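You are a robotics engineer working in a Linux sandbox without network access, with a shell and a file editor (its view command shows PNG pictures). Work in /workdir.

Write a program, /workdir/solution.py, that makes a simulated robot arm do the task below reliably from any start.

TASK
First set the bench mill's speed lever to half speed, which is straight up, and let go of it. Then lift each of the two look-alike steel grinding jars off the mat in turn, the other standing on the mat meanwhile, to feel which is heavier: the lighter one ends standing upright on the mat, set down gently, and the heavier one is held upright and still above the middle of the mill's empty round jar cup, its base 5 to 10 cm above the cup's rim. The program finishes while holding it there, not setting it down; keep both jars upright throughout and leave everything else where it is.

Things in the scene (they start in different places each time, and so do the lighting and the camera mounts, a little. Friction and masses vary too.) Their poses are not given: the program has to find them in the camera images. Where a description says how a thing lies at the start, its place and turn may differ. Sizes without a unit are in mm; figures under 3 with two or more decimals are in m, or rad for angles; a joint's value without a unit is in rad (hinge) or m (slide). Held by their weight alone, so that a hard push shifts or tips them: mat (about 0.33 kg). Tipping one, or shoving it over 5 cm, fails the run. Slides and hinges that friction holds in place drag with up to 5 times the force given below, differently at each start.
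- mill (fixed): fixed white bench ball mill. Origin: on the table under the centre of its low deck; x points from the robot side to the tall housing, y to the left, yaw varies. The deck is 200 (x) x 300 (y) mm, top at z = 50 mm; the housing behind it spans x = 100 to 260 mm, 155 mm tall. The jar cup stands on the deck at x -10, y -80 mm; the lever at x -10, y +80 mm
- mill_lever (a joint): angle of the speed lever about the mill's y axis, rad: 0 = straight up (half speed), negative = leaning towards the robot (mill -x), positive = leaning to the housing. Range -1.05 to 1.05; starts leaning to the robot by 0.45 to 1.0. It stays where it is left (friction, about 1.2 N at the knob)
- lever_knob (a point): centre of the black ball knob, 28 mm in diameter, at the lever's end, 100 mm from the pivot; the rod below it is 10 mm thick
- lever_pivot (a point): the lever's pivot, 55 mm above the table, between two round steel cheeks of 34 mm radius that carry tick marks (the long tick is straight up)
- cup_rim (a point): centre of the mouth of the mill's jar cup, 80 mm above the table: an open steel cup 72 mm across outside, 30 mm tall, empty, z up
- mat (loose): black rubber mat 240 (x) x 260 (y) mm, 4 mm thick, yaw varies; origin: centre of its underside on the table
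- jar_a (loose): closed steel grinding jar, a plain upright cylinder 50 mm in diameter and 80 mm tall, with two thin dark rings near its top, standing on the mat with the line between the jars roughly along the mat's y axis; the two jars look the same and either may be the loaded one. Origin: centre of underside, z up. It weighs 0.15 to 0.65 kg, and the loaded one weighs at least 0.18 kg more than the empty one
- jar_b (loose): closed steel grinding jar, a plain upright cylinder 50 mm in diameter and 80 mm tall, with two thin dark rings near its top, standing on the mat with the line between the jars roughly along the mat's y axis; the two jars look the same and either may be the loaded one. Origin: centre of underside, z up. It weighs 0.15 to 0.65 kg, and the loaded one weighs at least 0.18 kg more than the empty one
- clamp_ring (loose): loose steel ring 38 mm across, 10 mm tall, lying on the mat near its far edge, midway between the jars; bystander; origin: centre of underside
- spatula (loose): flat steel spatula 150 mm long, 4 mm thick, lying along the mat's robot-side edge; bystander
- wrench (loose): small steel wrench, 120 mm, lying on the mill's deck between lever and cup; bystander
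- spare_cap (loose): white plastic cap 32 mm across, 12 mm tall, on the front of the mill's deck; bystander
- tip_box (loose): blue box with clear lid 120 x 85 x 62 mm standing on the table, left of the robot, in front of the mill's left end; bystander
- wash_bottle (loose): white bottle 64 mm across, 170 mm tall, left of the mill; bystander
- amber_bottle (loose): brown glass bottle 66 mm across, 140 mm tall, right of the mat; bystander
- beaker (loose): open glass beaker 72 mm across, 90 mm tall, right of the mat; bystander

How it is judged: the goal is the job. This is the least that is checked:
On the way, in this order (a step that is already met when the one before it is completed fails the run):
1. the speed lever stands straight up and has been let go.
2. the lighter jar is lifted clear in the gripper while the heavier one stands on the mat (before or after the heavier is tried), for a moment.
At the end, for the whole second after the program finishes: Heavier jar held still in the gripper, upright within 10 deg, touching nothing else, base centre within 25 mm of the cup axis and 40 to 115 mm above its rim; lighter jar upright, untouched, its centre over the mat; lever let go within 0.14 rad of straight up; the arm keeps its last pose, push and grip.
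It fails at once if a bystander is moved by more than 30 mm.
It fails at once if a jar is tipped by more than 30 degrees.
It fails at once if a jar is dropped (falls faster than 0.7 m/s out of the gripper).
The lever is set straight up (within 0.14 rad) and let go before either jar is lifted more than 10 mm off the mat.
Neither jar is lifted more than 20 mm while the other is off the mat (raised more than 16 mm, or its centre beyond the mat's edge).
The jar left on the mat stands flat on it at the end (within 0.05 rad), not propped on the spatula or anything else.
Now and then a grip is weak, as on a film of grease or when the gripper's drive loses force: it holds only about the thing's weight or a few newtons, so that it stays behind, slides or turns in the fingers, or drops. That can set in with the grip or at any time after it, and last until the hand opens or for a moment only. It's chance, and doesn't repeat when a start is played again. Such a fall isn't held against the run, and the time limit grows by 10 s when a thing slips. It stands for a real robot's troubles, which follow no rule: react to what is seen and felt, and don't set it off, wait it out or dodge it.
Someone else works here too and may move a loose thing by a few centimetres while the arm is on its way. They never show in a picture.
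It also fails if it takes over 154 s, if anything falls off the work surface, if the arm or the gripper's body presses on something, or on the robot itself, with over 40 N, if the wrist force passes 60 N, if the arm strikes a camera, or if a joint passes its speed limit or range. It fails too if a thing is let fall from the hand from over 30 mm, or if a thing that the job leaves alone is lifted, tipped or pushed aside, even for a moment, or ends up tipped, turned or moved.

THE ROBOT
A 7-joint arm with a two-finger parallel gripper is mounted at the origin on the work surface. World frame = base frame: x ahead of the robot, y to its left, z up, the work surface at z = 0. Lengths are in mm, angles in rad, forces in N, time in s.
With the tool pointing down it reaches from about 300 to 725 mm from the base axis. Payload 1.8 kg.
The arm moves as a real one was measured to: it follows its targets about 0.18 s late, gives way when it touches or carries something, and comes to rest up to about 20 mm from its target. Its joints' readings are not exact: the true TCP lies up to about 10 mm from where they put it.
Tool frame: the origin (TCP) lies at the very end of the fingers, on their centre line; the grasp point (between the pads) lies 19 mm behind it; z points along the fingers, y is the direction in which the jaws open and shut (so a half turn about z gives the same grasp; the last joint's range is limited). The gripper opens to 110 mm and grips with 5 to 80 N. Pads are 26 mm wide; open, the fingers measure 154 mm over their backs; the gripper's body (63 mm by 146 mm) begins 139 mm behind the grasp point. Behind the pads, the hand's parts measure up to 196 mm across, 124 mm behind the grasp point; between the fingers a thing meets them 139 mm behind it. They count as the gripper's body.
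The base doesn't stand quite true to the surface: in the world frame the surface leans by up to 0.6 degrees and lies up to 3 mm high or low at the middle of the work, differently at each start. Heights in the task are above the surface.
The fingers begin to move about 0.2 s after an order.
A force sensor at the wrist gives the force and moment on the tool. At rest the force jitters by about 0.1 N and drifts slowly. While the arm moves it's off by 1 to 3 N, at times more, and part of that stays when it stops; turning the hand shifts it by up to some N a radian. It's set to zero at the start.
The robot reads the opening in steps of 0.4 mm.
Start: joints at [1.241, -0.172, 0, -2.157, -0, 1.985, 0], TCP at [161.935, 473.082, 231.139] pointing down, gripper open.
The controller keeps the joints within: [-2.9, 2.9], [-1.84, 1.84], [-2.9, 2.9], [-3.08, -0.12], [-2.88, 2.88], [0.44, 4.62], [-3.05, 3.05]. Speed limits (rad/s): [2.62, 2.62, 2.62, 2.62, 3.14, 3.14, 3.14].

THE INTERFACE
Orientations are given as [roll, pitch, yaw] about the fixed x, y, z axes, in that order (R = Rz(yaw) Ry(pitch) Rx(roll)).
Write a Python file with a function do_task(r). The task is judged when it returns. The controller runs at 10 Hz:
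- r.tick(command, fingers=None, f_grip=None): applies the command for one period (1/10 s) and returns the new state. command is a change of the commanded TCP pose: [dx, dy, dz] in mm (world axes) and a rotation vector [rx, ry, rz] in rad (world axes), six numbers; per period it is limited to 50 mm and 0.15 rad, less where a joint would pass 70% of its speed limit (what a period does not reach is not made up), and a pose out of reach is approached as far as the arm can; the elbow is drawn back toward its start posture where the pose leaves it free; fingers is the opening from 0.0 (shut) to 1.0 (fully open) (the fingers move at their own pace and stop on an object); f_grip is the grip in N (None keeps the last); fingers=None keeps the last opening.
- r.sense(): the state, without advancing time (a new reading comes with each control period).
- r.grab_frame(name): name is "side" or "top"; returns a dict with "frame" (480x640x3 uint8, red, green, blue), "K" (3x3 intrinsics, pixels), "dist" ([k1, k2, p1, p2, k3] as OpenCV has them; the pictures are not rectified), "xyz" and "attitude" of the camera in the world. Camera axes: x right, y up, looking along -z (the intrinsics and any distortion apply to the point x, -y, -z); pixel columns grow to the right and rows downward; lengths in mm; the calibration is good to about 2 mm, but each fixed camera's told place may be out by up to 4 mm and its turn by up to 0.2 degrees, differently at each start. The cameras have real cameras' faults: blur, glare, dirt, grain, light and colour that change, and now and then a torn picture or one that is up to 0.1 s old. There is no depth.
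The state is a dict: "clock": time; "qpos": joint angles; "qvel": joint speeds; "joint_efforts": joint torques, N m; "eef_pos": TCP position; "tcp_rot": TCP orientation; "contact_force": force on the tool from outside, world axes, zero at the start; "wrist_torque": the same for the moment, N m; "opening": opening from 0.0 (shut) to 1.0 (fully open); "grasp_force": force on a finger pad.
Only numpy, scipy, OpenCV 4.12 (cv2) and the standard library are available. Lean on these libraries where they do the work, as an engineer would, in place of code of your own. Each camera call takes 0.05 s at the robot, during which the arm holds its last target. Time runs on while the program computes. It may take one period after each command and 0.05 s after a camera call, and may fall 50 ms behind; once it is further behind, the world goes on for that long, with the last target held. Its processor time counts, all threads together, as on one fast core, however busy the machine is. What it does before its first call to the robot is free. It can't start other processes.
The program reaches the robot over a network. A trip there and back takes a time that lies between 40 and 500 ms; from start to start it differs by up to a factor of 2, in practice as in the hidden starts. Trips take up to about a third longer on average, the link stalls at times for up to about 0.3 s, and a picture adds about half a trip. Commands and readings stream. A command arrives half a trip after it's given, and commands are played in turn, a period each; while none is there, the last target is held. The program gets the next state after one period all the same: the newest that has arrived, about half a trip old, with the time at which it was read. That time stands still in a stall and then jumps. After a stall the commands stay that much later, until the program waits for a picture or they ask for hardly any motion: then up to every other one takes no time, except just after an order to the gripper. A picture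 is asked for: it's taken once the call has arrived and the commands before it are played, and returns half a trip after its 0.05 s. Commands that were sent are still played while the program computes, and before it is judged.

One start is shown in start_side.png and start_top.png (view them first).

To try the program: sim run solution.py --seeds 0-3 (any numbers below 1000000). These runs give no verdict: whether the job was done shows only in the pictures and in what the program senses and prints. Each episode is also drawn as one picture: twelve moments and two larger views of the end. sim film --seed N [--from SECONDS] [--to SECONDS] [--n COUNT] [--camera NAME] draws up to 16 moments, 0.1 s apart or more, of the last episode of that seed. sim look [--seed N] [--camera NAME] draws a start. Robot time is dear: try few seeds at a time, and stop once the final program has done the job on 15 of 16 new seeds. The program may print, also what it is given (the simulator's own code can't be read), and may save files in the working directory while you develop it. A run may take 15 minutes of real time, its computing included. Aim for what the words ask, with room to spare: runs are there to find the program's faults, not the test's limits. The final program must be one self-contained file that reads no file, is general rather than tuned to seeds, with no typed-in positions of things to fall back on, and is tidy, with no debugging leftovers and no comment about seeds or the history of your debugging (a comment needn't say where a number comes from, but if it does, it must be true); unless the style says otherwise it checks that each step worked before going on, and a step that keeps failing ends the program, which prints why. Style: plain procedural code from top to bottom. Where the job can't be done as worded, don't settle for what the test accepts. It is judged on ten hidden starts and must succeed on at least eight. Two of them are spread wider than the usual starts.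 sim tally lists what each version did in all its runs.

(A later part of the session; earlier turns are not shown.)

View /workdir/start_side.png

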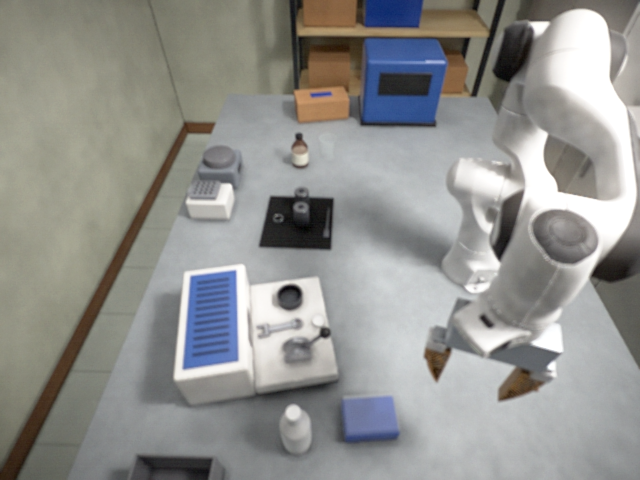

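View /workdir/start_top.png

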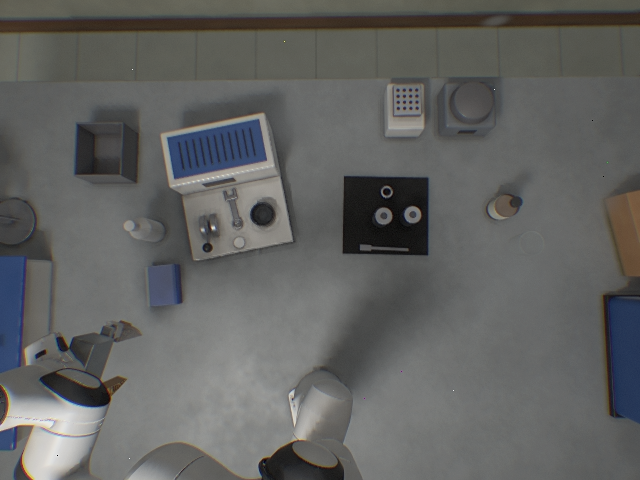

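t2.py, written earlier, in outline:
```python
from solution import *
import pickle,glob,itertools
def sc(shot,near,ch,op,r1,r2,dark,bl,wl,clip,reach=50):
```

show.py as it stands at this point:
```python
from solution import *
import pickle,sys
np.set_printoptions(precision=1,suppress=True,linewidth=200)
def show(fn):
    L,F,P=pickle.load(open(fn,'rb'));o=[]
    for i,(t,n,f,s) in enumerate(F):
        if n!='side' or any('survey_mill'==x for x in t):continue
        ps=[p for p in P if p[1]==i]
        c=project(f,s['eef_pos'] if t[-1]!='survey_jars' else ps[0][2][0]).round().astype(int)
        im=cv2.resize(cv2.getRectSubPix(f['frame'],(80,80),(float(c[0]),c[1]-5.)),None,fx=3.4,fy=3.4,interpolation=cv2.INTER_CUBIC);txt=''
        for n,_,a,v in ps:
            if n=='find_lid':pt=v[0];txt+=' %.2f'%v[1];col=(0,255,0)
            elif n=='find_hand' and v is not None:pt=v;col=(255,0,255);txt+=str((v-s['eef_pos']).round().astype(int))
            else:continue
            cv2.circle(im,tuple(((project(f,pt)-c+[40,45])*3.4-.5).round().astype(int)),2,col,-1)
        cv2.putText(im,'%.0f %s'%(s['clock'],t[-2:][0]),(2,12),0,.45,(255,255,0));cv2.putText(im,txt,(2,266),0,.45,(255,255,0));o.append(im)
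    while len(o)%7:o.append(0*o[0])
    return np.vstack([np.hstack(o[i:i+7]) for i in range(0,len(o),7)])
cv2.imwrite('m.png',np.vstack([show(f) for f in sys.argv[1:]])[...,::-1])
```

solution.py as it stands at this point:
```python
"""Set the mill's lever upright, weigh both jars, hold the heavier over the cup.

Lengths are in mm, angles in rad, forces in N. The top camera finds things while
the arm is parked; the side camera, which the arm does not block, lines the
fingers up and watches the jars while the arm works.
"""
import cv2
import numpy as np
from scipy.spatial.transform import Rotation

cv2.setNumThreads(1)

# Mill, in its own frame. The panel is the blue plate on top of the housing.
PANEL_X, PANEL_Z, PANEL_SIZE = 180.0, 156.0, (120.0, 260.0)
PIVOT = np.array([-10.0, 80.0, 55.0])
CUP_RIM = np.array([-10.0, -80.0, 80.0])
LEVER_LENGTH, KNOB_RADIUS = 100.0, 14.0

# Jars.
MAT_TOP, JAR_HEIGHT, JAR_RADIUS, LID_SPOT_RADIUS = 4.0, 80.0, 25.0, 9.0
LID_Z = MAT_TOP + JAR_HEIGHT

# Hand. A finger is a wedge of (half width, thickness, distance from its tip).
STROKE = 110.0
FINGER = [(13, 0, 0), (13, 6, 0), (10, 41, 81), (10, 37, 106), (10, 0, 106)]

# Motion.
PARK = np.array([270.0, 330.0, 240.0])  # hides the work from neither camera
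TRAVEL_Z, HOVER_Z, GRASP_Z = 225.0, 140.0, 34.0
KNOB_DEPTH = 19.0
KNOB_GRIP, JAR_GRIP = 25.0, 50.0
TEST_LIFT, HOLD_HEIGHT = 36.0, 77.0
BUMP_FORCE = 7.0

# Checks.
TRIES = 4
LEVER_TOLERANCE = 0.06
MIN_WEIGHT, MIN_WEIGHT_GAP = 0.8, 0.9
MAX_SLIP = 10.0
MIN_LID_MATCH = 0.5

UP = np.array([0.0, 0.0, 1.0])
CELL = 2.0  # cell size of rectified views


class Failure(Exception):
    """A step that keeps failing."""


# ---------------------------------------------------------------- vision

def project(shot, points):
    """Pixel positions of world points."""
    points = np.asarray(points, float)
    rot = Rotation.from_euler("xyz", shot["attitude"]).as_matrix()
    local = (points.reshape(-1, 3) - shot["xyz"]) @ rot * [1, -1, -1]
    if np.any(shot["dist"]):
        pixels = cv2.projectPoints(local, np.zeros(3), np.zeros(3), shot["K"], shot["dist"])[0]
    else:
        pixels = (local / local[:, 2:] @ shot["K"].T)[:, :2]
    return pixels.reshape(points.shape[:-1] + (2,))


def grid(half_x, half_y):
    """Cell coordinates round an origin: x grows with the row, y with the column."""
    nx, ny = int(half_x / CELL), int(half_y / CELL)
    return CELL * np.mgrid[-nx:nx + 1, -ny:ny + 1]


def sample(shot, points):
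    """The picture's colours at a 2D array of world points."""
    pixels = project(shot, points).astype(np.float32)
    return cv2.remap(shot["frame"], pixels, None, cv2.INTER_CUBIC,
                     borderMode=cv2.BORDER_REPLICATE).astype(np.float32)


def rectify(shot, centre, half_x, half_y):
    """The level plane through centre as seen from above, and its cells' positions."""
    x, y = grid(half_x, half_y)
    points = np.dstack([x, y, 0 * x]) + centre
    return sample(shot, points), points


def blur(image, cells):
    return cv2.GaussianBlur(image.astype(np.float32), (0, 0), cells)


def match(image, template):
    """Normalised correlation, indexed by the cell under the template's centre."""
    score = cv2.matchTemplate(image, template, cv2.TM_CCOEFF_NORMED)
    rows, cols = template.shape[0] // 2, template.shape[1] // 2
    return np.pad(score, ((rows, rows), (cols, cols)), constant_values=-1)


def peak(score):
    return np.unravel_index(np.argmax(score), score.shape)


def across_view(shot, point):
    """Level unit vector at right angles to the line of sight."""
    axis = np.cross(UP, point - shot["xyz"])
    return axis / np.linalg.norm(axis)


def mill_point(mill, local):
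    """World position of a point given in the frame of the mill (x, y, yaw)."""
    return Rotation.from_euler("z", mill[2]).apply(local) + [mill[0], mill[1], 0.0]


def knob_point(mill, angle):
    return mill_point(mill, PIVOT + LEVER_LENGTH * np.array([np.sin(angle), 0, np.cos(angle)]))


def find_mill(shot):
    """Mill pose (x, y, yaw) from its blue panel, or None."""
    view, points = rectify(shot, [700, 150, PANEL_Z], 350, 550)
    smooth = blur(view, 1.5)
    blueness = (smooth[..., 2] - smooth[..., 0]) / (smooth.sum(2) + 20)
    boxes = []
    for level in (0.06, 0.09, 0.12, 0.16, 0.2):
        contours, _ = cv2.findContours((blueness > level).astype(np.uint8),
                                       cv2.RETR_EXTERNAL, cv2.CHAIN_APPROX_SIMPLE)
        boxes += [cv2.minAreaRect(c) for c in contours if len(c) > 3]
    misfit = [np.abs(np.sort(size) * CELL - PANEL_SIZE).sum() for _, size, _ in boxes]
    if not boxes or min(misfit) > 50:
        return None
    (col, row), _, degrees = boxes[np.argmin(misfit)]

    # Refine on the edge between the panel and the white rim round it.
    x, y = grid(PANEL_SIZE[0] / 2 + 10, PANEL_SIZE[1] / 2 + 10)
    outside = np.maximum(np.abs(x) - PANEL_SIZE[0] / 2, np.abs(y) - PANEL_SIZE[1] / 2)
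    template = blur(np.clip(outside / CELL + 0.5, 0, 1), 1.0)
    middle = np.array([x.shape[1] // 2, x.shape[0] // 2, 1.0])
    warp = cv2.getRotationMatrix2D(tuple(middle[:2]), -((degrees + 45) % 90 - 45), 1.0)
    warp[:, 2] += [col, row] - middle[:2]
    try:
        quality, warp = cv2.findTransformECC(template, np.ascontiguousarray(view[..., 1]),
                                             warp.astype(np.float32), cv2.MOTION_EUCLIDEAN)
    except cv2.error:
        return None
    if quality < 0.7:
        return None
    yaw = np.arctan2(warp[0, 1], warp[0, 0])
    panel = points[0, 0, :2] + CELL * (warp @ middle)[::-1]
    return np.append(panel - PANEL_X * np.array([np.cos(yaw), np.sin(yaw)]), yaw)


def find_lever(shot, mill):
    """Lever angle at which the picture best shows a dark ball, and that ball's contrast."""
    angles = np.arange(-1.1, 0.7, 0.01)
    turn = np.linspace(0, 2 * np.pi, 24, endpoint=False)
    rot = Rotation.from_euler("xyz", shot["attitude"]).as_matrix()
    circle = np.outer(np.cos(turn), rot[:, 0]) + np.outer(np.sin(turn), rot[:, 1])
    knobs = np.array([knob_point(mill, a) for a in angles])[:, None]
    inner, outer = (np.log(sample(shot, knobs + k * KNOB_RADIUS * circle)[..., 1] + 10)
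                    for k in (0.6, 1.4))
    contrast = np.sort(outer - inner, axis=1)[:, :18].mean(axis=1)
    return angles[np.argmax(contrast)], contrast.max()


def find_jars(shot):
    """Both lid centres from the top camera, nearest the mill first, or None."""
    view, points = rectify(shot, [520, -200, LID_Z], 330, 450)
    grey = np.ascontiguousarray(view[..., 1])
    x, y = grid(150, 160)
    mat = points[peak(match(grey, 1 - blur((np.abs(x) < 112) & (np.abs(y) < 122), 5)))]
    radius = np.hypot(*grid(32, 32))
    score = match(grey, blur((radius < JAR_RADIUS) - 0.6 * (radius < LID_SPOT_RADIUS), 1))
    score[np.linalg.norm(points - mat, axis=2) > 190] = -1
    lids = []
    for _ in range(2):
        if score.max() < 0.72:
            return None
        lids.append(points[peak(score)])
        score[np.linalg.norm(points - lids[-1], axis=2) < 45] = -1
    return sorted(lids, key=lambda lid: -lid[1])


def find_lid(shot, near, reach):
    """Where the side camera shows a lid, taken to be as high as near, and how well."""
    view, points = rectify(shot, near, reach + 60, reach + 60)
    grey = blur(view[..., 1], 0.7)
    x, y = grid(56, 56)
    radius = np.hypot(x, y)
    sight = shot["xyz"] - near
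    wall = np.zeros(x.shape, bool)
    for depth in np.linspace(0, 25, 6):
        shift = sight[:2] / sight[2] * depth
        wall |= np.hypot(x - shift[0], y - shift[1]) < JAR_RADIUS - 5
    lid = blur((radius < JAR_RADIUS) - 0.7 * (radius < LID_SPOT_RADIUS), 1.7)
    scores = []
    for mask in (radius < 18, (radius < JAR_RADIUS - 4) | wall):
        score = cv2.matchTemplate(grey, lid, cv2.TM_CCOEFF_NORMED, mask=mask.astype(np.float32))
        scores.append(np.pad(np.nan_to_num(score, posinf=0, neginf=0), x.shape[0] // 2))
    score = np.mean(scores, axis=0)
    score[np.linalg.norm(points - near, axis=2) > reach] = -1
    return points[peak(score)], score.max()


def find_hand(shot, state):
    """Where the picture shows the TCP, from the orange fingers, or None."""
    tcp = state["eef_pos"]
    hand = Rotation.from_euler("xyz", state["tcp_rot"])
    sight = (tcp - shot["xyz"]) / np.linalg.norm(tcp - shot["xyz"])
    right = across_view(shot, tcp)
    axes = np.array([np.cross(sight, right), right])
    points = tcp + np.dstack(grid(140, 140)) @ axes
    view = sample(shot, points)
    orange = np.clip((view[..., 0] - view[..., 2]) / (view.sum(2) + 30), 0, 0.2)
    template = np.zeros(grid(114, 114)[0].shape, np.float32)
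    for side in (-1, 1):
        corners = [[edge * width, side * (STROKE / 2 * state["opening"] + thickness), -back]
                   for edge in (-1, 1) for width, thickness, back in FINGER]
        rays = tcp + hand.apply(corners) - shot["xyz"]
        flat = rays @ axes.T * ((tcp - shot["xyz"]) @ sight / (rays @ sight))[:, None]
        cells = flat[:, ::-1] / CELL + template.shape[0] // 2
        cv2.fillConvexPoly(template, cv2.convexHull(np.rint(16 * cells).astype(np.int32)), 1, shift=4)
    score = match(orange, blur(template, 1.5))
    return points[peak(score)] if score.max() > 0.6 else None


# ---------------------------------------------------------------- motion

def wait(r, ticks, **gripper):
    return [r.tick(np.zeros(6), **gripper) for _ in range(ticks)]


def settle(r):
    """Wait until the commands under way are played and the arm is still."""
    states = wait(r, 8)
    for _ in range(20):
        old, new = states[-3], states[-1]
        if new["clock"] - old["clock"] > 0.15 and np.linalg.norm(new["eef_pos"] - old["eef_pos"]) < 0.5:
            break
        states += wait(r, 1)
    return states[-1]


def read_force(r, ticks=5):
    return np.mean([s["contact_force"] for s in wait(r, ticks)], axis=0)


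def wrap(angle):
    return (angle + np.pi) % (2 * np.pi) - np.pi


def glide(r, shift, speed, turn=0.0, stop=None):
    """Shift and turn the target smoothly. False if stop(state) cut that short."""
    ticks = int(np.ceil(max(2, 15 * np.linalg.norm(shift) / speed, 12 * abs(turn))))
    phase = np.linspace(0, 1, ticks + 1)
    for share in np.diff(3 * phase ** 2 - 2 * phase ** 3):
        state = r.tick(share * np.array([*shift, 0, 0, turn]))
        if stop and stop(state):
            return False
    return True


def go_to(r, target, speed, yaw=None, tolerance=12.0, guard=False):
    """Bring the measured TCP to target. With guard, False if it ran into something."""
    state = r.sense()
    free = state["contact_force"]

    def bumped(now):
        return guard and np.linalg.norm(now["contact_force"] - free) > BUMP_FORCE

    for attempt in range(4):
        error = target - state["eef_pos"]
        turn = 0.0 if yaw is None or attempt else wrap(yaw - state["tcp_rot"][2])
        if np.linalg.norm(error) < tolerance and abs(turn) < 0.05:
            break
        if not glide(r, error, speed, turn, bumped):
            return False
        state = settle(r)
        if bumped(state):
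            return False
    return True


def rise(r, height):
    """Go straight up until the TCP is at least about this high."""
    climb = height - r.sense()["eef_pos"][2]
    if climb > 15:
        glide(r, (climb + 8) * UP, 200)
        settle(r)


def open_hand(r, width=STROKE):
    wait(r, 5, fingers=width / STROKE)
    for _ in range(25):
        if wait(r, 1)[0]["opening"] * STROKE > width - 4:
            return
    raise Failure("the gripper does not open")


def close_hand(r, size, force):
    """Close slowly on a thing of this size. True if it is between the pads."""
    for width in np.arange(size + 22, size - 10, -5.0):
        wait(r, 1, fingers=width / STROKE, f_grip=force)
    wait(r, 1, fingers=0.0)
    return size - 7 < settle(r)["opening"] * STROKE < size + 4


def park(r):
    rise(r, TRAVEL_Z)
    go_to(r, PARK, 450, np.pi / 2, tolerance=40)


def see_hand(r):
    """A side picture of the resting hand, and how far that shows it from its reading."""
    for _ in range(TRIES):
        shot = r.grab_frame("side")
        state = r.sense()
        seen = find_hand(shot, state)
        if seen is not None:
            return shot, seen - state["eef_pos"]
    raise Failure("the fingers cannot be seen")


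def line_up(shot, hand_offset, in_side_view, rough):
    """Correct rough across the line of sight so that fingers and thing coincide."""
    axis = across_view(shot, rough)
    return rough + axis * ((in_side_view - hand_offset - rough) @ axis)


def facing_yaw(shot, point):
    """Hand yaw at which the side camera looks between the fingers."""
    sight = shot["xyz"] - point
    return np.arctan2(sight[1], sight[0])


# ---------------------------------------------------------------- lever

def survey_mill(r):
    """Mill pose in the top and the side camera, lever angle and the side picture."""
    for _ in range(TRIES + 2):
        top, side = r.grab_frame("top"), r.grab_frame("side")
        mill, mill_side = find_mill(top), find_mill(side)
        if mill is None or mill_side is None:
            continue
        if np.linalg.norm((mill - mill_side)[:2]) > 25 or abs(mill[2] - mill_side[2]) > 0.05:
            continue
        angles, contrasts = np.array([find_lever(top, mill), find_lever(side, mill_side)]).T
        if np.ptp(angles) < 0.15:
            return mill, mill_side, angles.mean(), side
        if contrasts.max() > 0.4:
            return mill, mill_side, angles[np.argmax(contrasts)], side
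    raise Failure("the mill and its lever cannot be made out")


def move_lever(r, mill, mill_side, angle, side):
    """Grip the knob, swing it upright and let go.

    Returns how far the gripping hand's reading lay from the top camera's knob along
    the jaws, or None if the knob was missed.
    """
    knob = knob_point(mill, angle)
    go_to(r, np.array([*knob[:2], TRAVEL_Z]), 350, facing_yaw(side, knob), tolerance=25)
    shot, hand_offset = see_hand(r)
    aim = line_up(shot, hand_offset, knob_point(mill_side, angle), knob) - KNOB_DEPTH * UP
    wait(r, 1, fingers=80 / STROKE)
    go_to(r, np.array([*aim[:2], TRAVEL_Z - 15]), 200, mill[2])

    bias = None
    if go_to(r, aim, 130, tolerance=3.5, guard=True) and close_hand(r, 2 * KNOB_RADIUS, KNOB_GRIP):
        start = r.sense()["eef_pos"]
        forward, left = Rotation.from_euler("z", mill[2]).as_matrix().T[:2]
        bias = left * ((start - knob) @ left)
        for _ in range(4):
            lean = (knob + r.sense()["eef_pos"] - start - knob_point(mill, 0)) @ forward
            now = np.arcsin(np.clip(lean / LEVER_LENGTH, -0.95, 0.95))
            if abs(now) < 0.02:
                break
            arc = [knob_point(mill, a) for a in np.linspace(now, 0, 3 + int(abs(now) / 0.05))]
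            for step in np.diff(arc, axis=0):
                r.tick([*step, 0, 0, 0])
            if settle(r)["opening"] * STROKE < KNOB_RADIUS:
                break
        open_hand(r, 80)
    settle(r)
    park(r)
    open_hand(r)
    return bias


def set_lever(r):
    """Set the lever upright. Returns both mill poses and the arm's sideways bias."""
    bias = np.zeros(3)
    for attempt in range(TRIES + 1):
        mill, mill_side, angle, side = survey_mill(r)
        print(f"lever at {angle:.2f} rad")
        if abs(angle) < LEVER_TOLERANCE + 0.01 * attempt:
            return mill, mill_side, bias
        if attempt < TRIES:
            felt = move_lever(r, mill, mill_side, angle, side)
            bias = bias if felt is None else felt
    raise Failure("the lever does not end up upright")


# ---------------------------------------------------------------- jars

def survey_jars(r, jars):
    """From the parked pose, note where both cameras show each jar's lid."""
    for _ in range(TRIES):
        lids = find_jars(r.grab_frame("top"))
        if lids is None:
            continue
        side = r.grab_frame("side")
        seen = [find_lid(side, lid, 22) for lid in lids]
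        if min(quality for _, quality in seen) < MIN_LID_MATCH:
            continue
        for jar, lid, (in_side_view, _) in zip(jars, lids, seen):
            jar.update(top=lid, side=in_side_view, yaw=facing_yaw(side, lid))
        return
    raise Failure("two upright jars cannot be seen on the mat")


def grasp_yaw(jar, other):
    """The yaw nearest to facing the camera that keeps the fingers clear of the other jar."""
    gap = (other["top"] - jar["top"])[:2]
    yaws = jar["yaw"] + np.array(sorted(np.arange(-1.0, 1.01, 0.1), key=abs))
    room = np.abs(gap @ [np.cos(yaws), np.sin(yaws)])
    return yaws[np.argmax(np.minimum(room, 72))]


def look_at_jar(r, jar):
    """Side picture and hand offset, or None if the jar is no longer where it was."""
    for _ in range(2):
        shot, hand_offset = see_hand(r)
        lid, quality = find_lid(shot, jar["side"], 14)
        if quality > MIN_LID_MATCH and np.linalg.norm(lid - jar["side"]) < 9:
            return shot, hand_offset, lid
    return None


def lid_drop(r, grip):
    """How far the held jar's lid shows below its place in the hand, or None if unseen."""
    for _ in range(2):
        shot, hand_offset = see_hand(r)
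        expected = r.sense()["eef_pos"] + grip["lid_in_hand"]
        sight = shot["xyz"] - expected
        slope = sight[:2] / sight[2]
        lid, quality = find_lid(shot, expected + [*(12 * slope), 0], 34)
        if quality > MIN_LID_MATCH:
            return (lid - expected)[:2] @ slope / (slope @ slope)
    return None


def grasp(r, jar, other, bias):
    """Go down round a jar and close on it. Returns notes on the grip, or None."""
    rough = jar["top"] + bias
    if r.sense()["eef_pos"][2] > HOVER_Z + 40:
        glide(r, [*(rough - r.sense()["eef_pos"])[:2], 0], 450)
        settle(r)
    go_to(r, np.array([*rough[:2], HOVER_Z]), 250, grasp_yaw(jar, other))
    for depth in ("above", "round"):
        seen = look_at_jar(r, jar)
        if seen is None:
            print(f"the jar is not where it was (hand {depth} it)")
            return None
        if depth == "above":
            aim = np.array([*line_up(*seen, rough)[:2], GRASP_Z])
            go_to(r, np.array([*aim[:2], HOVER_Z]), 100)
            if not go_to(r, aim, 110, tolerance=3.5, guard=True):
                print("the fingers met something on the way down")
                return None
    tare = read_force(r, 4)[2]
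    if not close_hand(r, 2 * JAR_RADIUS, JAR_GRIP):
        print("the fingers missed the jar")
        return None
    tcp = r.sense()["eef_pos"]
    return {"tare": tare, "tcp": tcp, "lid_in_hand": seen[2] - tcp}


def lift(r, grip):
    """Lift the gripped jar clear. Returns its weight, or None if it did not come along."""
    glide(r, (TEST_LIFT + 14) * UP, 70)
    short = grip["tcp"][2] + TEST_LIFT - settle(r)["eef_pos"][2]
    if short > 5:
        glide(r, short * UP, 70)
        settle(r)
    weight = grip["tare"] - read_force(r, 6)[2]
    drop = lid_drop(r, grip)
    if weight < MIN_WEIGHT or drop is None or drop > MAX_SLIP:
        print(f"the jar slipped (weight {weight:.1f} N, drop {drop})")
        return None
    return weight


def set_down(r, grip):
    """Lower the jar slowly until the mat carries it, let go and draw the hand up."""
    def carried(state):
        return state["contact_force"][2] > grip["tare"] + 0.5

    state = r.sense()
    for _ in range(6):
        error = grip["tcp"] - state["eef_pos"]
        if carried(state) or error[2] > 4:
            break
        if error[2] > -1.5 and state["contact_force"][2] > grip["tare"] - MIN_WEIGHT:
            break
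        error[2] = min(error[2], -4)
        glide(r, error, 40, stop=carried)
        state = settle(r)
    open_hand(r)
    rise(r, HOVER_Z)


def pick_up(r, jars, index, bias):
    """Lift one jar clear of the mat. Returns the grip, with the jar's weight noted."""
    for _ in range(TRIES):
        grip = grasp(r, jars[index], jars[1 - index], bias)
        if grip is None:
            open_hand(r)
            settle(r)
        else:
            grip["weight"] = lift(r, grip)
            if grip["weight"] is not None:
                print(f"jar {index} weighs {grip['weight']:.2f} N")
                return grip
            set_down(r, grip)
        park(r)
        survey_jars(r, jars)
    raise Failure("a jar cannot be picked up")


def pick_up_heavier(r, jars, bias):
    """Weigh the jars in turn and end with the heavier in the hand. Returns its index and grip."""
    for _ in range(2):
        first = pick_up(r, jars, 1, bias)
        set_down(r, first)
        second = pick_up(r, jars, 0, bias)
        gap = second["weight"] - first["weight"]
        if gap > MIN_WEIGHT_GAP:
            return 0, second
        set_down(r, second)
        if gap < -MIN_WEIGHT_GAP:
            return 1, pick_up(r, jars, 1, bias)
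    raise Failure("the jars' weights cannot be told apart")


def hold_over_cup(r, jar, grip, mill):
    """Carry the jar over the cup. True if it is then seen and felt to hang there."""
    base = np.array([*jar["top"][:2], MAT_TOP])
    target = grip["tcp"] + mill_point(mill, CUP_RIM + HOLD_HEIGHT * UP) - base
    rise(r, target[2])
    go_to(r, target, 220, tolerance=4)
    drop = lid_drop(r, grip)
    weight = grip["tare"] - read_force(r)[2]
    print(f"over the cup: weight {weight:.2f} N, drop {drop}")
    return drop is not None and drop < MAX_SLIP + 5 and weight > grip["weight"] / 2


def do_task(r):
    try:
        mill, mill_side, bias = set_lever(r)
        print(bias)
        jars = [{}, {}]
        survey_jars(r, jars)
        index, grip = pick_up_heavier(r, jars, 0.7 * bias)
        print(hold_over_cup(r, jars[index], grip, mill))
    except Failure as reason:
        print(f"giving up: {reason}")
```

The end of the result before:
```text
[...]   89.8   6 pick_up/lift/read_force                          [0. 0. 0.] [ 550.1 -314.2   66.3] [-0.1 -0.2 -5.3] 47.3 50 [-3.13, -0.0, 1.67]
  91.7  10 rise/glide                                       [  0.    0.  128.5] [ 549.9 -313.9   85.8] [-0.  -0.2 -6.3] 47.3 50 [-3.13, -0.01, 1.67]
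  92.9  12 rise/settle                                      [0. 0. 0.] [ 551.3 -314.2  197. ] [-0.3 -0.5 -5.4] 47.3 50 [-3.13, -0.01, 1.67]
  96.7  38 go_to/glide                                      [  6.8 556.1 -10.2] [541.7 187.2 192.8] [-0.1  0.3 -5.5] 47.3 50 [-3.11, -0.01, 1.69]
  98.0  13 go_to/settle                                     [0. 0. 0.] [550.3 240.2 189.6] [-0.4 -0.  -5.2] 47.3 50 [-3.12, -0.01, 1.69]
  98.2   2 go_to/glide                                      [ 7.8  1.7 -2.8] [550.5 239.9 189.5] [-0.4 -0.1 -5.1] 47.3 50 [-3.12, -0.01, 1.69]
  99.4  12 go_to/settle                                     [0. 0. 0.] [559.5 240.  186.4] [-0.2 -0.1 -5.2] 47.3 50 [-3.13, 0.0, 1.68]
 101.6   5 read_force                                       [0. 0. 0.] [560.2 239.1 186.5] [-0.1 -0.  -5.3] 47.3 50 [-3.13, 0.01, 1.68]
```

```bash
cd /workdir; cat > t4.py <<'E'
from t2 import *
for ch in[(0,.5,.5)]:
 for r1,r2,dark,bl,wl,clip in itertools.product([18,21],[20,23],[1,1.3],[1.5],[25,38],[.2,.35]):
    p=[ch,0,r1,r2,dark,bl,wl,clip];print(p[2:],*ev(p))
E
python3 t4.py
```

```text
[18, 20, 1, 1.5, 25, 0.2] [0.65 0.71 0.86] [0.49 0.58 0.61] [0.11 0.15 0.37]
[18, 20, 1, 1.5, 25, 0.35] [0.66 0.74 0.88] [0.48 0.57 0.59] [0.14 0.19 0.37]
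[18, 20, 1, 1.5, 38, 0.2] [0.6  0.74 0.88] [0.51 0.6  0.62] [0.07 0.16 0.38]
[18, 20, 1, 1.5, 38, 0.35] [0.61 0.76 0.89] [0.49 0.59 0.61] [0.08 0.19 0.39]
[18, 20, 1.3, 1.5, 25, 0.2] [0.7  0.73 0.87] [0.48 0.57 0.61] [0.11 0.17 0.37]
[18, 20, 1.3, 1.5, 25, 0.35] [0.71 0.74 0.87] [0.46 0.56 0.59] [0.14 0.2  0.38]
[18, 20, 1.3, 1.5, 38, 0.2] [0.65 0.75 0.88] [0.48 0.59 0.63] [0.1  0.17 0.39]
[18, 20, 1.3, 1.5, 38, 0.35] [0.66 0.76 0.88] [0.47 0.58 0.62] [0.11 0.21 0.4 ]
[18, 23, 1, 1.5, 25, 0.2] [0.65 0.73 0.87] [0.48 0.58 0.62] [0.12 0.17 0.39]
[18, 23, 1, 1.5, 25, 0.35] [0.66 0.74 0.87] [0.46 0.57 0.59] [0.14 0.21 0.39]
[18, 23, 1, 1.5, 38, 0.2] [0.6  0.74 0.88] [0.5  0.59 0.63] [0.07 0.18 0.39]
[18, 23, 1, 1.5, 38, 0.35] [0.61 0.75 0.89] [0.47 0.6  0.61] [0.07 0.2  0.38]
[18, 23, 1.3, 1.5, 25, 0.2] [0.69 0.74 0.87] [0.46 0.58 0.62] [0.13 0.18 0.39]
[18, 23, 1.3, 1.5, 25, 0.35] [0.71 0.75 0.87] [0.45 0.55 0.6 ] [0.15 0.21 0.41]
[18, 23, 1.3, 1.5, 38, 0.2] [0.64 0.75 0.88] [0.47 0.59 0.63] [0.1  0.18 0.4 ]
[18, 23, 1.3, 1.5, 38, 0.35] [0.65 0.75 0.88] [0.47 0.58 0.61] [0.11 0.22 0.4 ]
[21, 20, 1, 1.5, 25, 0.2] [0.63 0.68 0.85] [0.43 0.53 0.58] [0.1  0.16 0.4 ]
[21, 20, 1, 1.5, 25, 0.35] [0.64 0.7  0.85] [0.44 0.53 0.6 ] [0.12 0.2  0.38]
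[21, 20, 1, 1.5, 38, 0.2] [0.58 0.69 0.86] [0.44 0.55 0.59] [0.07 0.18 0.39]
[21, 20, 1, 1.5, 38, 0.35] [0.58 0.71 0.86] [0.46 0.54 0.6 ] [0.08 0.19 0.38]
[21, 20, 1.3, 1.5, 25, 0.2] [0.68 0.7  0.85] [0.42 0.54 0.58] [0.11 0.18 0.41]
[21, 20, 1.3, 1.5, 25, 0.35] [0.69 0.71 0.84] [0.42 0.53 0.57] [0.13 0.22 0.41]
[21, 20, 1.3, 1.5, 38, 0.2] [0.63 0.71 0.85] [0.44 0.55 0.6 ] [0.11 0.18 0.41]
[21, 20, 1.3, 1.5, 38, 0.35] [0.64 0.72 0.85] [0.43 0.53 0.59] [0.12 0.22 0.41]
[21, 23, 1, 1.5, 25, 0.2] [0.63 0.68 0.86] [0.42 0.54 0.59] [0.11 0.17 0.41]
[21, 23, 1, 1.5, 25, 0.35] [0.64 0.7  0.85] [0.42 0.52 0.59] [0.12 0.21 0.38]
[21, 23, 1, 1.5, 38, 0.2] [0.58 0.7  0.86] [0.44 0.54 0.59] [0.07 0.19 0.41]
[21, 23, 1, 1.5, 38, 0.35] [0.58 0.71 0.85] [0.45 0.54 0.59] [0.08 0.19 0.37]
[21, 23, 1.3, 1.5, 25, 0.2] [0.68 0.7  0.85] [0.42 0.54 0.59] [0.13 0.19 0.42]
[21, 23, 1.3, 1.5, 25, 0.35] [0.69 0.7  0.85] [0.41 0.53 0.57] [0.13 0.22 0.42]
[21, 23, 1.3, 1.5, 38, 0.2] [0.62 0.71 0.86] [0.43 0.55 0.59] [0.1  0.18 0.43]
[21, 23, 1.3, 1.5, 38, 0.35] [0.63 0.71 0.86] [0.43 0.53 0.58] [0.11 0.22 0.42]
```

```bash
cd /workdir; python3 - <<'E'
s=open('solution.py').read()
def sub(a,b,new):
    global s
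    i=s.index(a);j=s.index(b,i) if b else len(s);s=s[:i]+new+s[j:]
def rep(a,b):
    global s
    assert s.count(a)==1,a
    s=s.replace(a,b)
sub('def find_lid','def find_hand','''def find_lid(shot, near, reach):
    """Where the side camera shows a lid, taken to be as high as near, or None."""
    view, points = rectify(shot, near, reach + 60, reach + 60)
    grey = blur(np.log(view[..., 1:].mean(axis=2).clip(0) + 10), 0.8)
    x, y = grid(56, 56)
    radius = np.hypot(x, y)
    sight = shot["xyz"] - near
    jar = np.zeros(x.shape, bool)
    for depth in np.linspace(0, 28, 6):
        shift = sight[:2] / sight[2] * depth
        jar |= np.hypot(x - shift[0], y - shift[1]) < JAR_RADIUS - 2

    # A ring, brightest at its near edge, round a dark spot and above a dark wall.
    nearness = (x * sight[0] + y * sight[1]) / np.hypot(*sight[:2]) / JAR_RADIUS
    lid = blur((radius < JAR_RADIUS) * (1 + 0.35 * nearness) - 1.3 * (radius < LID_SPOT_RADIUS), 1.5)
    score = (match(grey, lid, radius < 2 * LID_SPOT_RADIUS) + match(grey, lid, jar)) / 2
    score[np.linalg.norm(points - near, axis=2) > reach] = -1
    return points[peak(score)] if score.max() > 0.6 else None


''')
sub('def match','def peak','''def match(image, template, mask=None):
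    """Normalised correlation, indexed by the cell under the template's centre."""
    mask = None if mask is None else mask.astype(np.float32)
    score = cv2.matchTemplate(image, template, cv2.TM_CCOEFF_NORMED, mask=mask)
    rows, cols = template.shape[0] // 2, template.shape[1] // 2
    return np.pad(np.nan_to_num(score, posinf=0, neginf=0), ((rows, rows), (cols, cols)))


''')
rep('''    view = sample(shot, points)
    orange = np.clip((view[..., 0] - view[..., 2]) / (view.sum(2) + 30), 0, 0.2)
''','''    view = blur(sample(shot, points), 1.2)
    view /= np.median(view, axis=(0, 1)) + 1
    orange = np.clip((view[..., 0] - view[..., 2]) / (view.sum(2) + 1.5), 0.02, 0.12)
''')
rep("MIN_LID_MATCH = 0.5\n","")
rep("MAX_SLIP = 10.0\n","MAX_SLIP, MAX_JAR_SHIFT = 12.0, 14.0\n")
rep("BUMP_FORCE = 7.0\n","BUMP_FORCE = 7.0\nDRIFT = 6.5  # joint friction swings the hand out this far when it turns from sinking to rising\n")
sub('def go_to','def open_hand','''def go_to(r, target, speed, yaw=None, tolerance=15.0, guard=False):
    """Bring the measured TCP to target. With guard, back off and return False on a bump."""
    state = r.sense()
    free = state["contact_force"]

    def bumped(now):
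        return guard and np.linalg.norm(now["contact_force"] - free) > BUMP_FORCE

    for attempt in range(4):
        error = target - state["eef_pos"]
        turn = 0.0 if yaw is None or attempt else wrap(yaw - state["tcp_rot"][2])
        if np.linalg.norm(error) < tolerance and abs(turn) < 0.1:
            break
        if not glide(r, error, speed, turn, bumped) or bumped(state := settle(r)):
            glide(r, 50 * UP, 250)
            settle(r)
            return False
    return True


def outward(point):
    """Level unit vector pointing away from the robot's base."""
    return np.array([*point[:2], 0.0]) / np.hypot(*point[:2])


def rise(r, height, speed=250):
    """Go straight up until the TCP is at least about this high."""
    for attempt in range(3):
        tcp = r.sense()["eef_pos"]
        if tcp[2] > height - 15:
            return
        glide(r, (height + 5 - tcp[2]) * UP - (attempt == 0) * DRIFT * outward(tcp), speed)
        settle(r)


''')
sub('def see_hand','def facing_yaw','''def line_up(r, shot, in_side_view, rough):
    """Correct rough across the line of sight so that the fingers meet what the picture shows."""
    state = r.sense()
    hand = find_hand(shot, state)
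    if hand is None or in_side_view is None:
        return rough
    axis = across_view(shot, rough)
    return rough + axis * ((in_side_view - (hand - state["eef_pos"]) - rough) @ axis)


''')
rep('''    shot, hand_offset = see_hand(r)
    aim = line_up(shot, hand_offset, knob_point(mill_side, angle), knob) - KNOB_DEPTH * UP
''','''    aim = line_up(r, r.grab_frame("side"), knob_point(mill_side, angle), knob) - KNOB_DEPTH * UP
''')
rep('''        open_hand(r, 80)
    settle(r)
    park(r)
    open_hand(r)
''','''    open_hand(r, 80)
    park(r)
''')
rep('''    rise(r, TRAVEL_Z)
    go_to(r, PARK''','''    rise(r, TRAVEL_Z)
    wait(r, 1, fingers=1.0)
    go_to(r, PARK''')
rep("Returns both mill poses and","Returns the mill's pose and")
rep("            return mill, mill_side, bias","            return mill, bias")
sub('def survey_jars',None,'''def survey_jars(r):
    """Park, and note for each jar where the two cameras show its lid."""
    park(r)
    for _ in range(TRIES):
        lids = find_jars(r.grab_frame("top"))
        if lids is not None:
            side = r.grab_frame("side")
            return [{"top": lid, "side": find_lid(side, lid, 22), "yaw": facing_yaw(side, lid)}
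                    for lid in lids]
    raise Failure("two upright jars cannot be seen on the mat")


def find_jar_again(r, jars, index):
    """Look for the jars afresh after one was not where it was expected."""
    expected = jars[index]["top"]
    jars[:] = survey_jars(r)
    if np.linalg.norm(jars[index]["top"] - expected) < 6:
        jars[index]["side"] = None  # it never moved, so the side camera misleads here


def track_jar(r, jar):
    """Follow a standing jar's small shifts. Returns the side picture, or None if it is gone."""
    for _ in range(2):
        shot = r.grab_frame("side")
        if jar["side"] is None:
            return shot
        lid = find_lid(shot, jar["side"], 40)
        if lid is not None and np.linalg.norm(lid - jar["side"]) < MAX_JAR_SHIFT:
            jar.update(top=jar["top"] + lid - jar["side"], side=lid)
            return shot
    print("the jar is not where it was")
    return None


def grasp_yaw(jar, other):
    """The yaw nearest to facing the camera that keeps the fingers clear of the other jar."""
    gap = (other["top"] - jar["top"])[:2]
    yaws = jar["yaw"] + np.array(sorted(np.arange(-1.0, 1.01, 0.1), key=abs))
    room = np.abs(gap @ [np.cos(yaws), np.sin(yaws)])
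    return yaws[np.argmax(np.minimum(room, 72))]


def grasp(r, jar, other, bias):
    """Go down round a jar and close on it. Returns notes on the grip, or None."""
    go_to(r, np.array([*(jar["top"] + bias)[:2], HOVER_Z]), 400, grasp_yaw(jar, other))
    shot = track_jar(r, jar)
    if shot is None:
        return None
    before = jar["top"]
    aim = np.array([*line_up(r, shot, jar["side"], before + bias)[:2], GRASP_Z])
    go_to(r, np.array([*aim[:2], HOVER_Z]), 100, tolerance=20)
    if not go_to(r, aim, 110, tolerance=4, guard=True):
        print("the fingers met something on the way down")
        return None
    if track_jar(r, jar) is None:
        return None
    go_to(r, aim + jar["top"] - before, 60, tolerance=7)
    tare = read_force(r, 4)[2]
    if not close_hand(r, 2 * JAR_RADIUS, JAR_GRIP):
        print("the fingers missed the jar")
        return None
    tcp = r.sense()["eef_pos"]
    return {"tare": tare, "tcp": tcp, "lid": jar["side"], "base": jar["top"] - JAR_HEIGHT * UP}


def slide_in_hand(r, grip):
    """How far the side camera shows the held jar to have slid down; 0 if it cannot tell."""
    if grip["lid"] is None:
        return 0.0
    slides = []
    for _ in range(2):
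        shot = r.grab_frame("side")
        expected = grip["lid"] + r.sense()["eef_pos"] - grip["tcp"]
        sight = shot["xyz"] - expected
        slope = np.array([*sight[:2], 0]) / sight[2]
        lid = find_lid(shot, expected + 18 * slope, 32 * np.linalg.norm(slope))
        if lid is not None:
            slides.append((lid - expected) @ slope / (slope @ slope))
            if slides[-1] < MAX_SLIP:
                break
    return min(slides, default=0.0)


def weigh(r, grip):
    """The weight of the jar in the resting hand, or None if it has slipped."""
    slide = slide_in_hand(r, grip)
    weight = grip["tare"] - read_force(r)[2]
    held = r.sense()["opening"] * STROKE > 2 * JAR_RADIUS - 8
    print(f"felt {weight:.2f} N, slid {slide:.0f} mm")
    return weight if held and weight > MIN_WEIGHT and slide < MAX_SLIP else None


def lift(r, grip):
    """Lift the gripped jar clear of the mat."""
    glide(r, (TEST_LIFT + 15) * UP - DRIFT * outward(grip["tcp"]), 70)
    short = grip["tcp"][2] + TEST_LIFT - settle(r)["eef_pos"][2]
    if short > 6:
        glide(r, short * UP, 70)
        settle(r)


def set_down(r, grip):
    """Lower the jar slowly until the mat carries it, let go and draw the hand up."""
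    state = r.sense()
    hanging = state["contact_force"][2]

    def carried(now):
        return now["contact_force"][2] > max(grip["tare"] - 0.5, hanging + 1.5)

    shift = grip["tcp"] - state["eef_pos"] + DRIFT * outward(grip["tcp"]) - 10 * UP
    for _ in range(5):
        glide(r, shift, 40, stop=carried)
        state = settle(r)
        if carried(state) or state["eef_pos"][2] < grip["tcp"][2] - 5:
            break
        shift = -5 * UP
    open_hand(r)
    rise(r, HOVER_Z)


def put_back(r, jars, index, grip):
    """Stand the held jar where it came from and check that it stays there."""
    set_down(r, grip)
    if track_jar(r, jars[index]) is None:
        find_jar_again(r, jars, index)


def pick_up(r, jars, index, bias):
    """Lift one jar clear of the mat. Returns the grip and the jar's weight."""
    for _ in range(TRIES):
        grip = grasp(r, jars[index], jars[1 - index], bias)
        if grip is None:
            open_hand(r)
            find_jar_again(r, jars, index)
            continue
        lift(r, grip)
        weight = weigh(r, grip)
        if weight is not None:
            return grip, weight
        print("the jar slipped on being lifted")
        put_back(r, jars, index, grip)
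    raise Failure("a jar cannot be picked up")


def find_heavier(r, jars, bias):
    """Weigh the jars in turn. Returns the heavier's index, and the grip if it is still held."""
    for _ in range(2):
        grip, first = pick_up(r, jars, 1, bias)
        put_back(r, jars, 1, grip)
        grip, second = pick_up(r, jars, 0, bias)
        if second - first > MIN_WEIGHT_GAP:
            return 0, grip
        put_back(r, jars, 0, grip)
        if first - second > MIN_WEIGHT_GAP:
            return 1, None
    raise Failure("the jars' weights cannot be told apart")


def hold_over_cup(r, jars, index, grip, mill, bias):
    """Carry the jar over the cup; if it slips on the way, take it back and grip it afresh."""
    for _ in range(TRIES):
        if grip is None:
            grip, _ = pick_up(r, jars, index, bias)
        target = grip["tcp"] - grip["base"] + mill_point(mill, CUP_RIM + HOLD_HEIGHT * UP)
        rise(r, target[2], 200)
        go_to(r, target, 250, tolerance=5)
        if weigh(r, grip) is not None:
            return
        print("the jar slipped on the way to the cup")
        if r.sense()["opening"] * STROKE > JAR_RADIUS:
            go_to(r, np.array([*grip["tcp"][:2], target[2]]), 250)
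            go_to(r, grip["tcp"] + 65 * UP, 150)
            put_back(r, jars, index, grip)
        else:
            jars[:] = survey_jars(r)
        grip = None
    raise Failure("the jar keeps slipping")


def do_task(r):
    try:
        mill, bias = set_lever(r)
        jars = survey_jars(r)
        heavier, grip = find_heavier(r, jars, bias)
        hold_over_cup(r, jars, heavier, grip, mill, bias)
        print("holding the heavier jar over the cup")
    except Failure as reason:
        print(f"giving up: {reason}")
''')
rep('''            bias = bias if felt is None else felt''','''            bias = bias if felt is None else BIAS_SHARE * felt''')
rep("BUMP_FORCE = 7.0\n","BUMP_FORCE = 7.0\nBIAS_SHARE = 0.7  # of the arm's sideways error at the knob, expected again at the mat\n")
open('solution.py','w').write(s)
t=open('show.py').read()
t=t.replace("if n=='find_lid':pt=v[0];txt+=' %.2f'%v[1];col=(0,255,0)","if n=='find_lid' and v is not None:pt=v;txt+=' L';col=(0,255,0)").replace("t[-2:][0]","t[-1]")
open('show.py','w').write(t)
E
mkdir -p old; mv d/r_* old/; cat solution.py wrap.txt > dev.py; sim run dev.py --seeds 4,6-10
```

```text
seed 4: ran (69.18 s, 0.13 s of it while the program computed)
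  peaks (forces smoothed over 0.04 s; joint_speed as a share of its limit): {'wrist_N': 7.22, 'joint_speed': 0.38}
  printed:
    1.2 lever at -0.75 rad
    27.6 lever at 0.00 rad
    44.1 felt 1.89 N, slid 1 mm
    60.8 felt 4.69 N, slid -1 mm
    66.4 felt 4.76 N, slid -1 mm
    66.4 holding the heavier jar over the cup
    67.7 d/r_1799216138291.pkl
seed 6: ran (92.53 s, 0.21 s of it while the program computed)
  peaks (forces smoothed over 0.04 s; joint_speed as a share of its limit): {'wrist_N': 7.29, 'joint_speed': 0.39}
  printed:
    1.2 lever at -0.52 rad
    25.2 lever at 0.01 rad
    42.9 felt 5.70 N, slid 2 mm
    64.3 felt 1.85 N, slid 1 mm
    82.4 felt 5.80 N, slid 1 mm
    89.5 felt 5.68 N, slid -1 mm
    89.5 holding the heavier jar over the cup
    91.0 d/r_1799216159199.pkl
seed 7: ran (65.95 s, 0.13 s of it while the program computed)
  peaks (forces smoothed over 0.04 s; joint_speed as a share of its limit): {'wrist_N': 6.9, 'joint_speed': 0.38}
  printed:
    1.1 lever at -0.62 rad
    24.3 lever at 0.01 rad
    41.2 felt 1.87 N, slid 0 mm
    57.6 felt 5.63 N, slid 1 mm
    63.3 felt 5.53 N, slid 0 mm
    63.3 holding the heavier jar over the cup
    64.5 d/r_1799216132842.pkl
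seed 8: ran (90.28 s, 0.06 s of it while the program computed)
  peaks (forces smoothed over 0.04 s; joint_speed as a share of its limit): {'wrist_N': 6.63, 'joint_speed': 0.37}
  printed:
    1.1 lever at -0.76 rad
    22.7 lever at -0.00 rad
    40.0 felt 5.25 N, slid 4 mm
    60.6 felt 2.39 N, slid 1 mm
    79.2 felt 5.39 N, slid 3 mm
    87.6 felt 5.43 N, slid 1 mm
    87.6 holding the heavier jar over the cup
    88.8 d/r_1799216160228.pkl
seed 9: ran (88.53 s, 0.07 s of it while the program computed)
  peaks (forces smoothed over 0.04 s; joint_speed as a share of its limit): {'wrist_N': 7.24, 'joint_speed': 0.38}
  printed:
    1.0 lever at -0.44 rad
    23.7 lever at 0.00 rad
    40.6 felt 5.58 N, slid 2 mm
    58.4 felt 1.90 N, slid 0 mm
    76.7 felt 5.57 N, slid 0 mm
    86.0 felt 5.44 N, slid -6 mm
    86.0 holding the heavier jar over the cup
    87.0 d/r_1799216217650.pkl
seed 10: ran (65.9 s, 0.1 s of it while the program computed)
  peaks (forces smoothed over 0.04 s; joint_speed as a share of its limit): {'wrist_N': 6.52, 'joint_speed': 0.38}
  printed:
    1.3 lever at -0.71 rad
    23.5 lever at -0.02 rad
    38.9 felt 2.45 N, slid 0 mm
    56.2 felt 5.06 N, slid 1 mm
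    63.0 felt 5.07 N, slid -2 mm
    63.0 holding the heavier jar over the cup
    64.4 d/r_1799216204431.pkl
seed 4 drawn, picture: /workdir/pics/film_14_4.png
seed 6 drawn, picture: /workdir/pics/film_14_6.png
seed 7 drawn, picture: /workdir/pics/film_14_7.png
seed 8 drawn, picture: /workdir/pics/film_14_8.png
seed 9 drawn, picture: /workdir/pics/film_14_9.png
seed 10 drawn, picture: /workdir/pics/film_14_10.png
6 run
```

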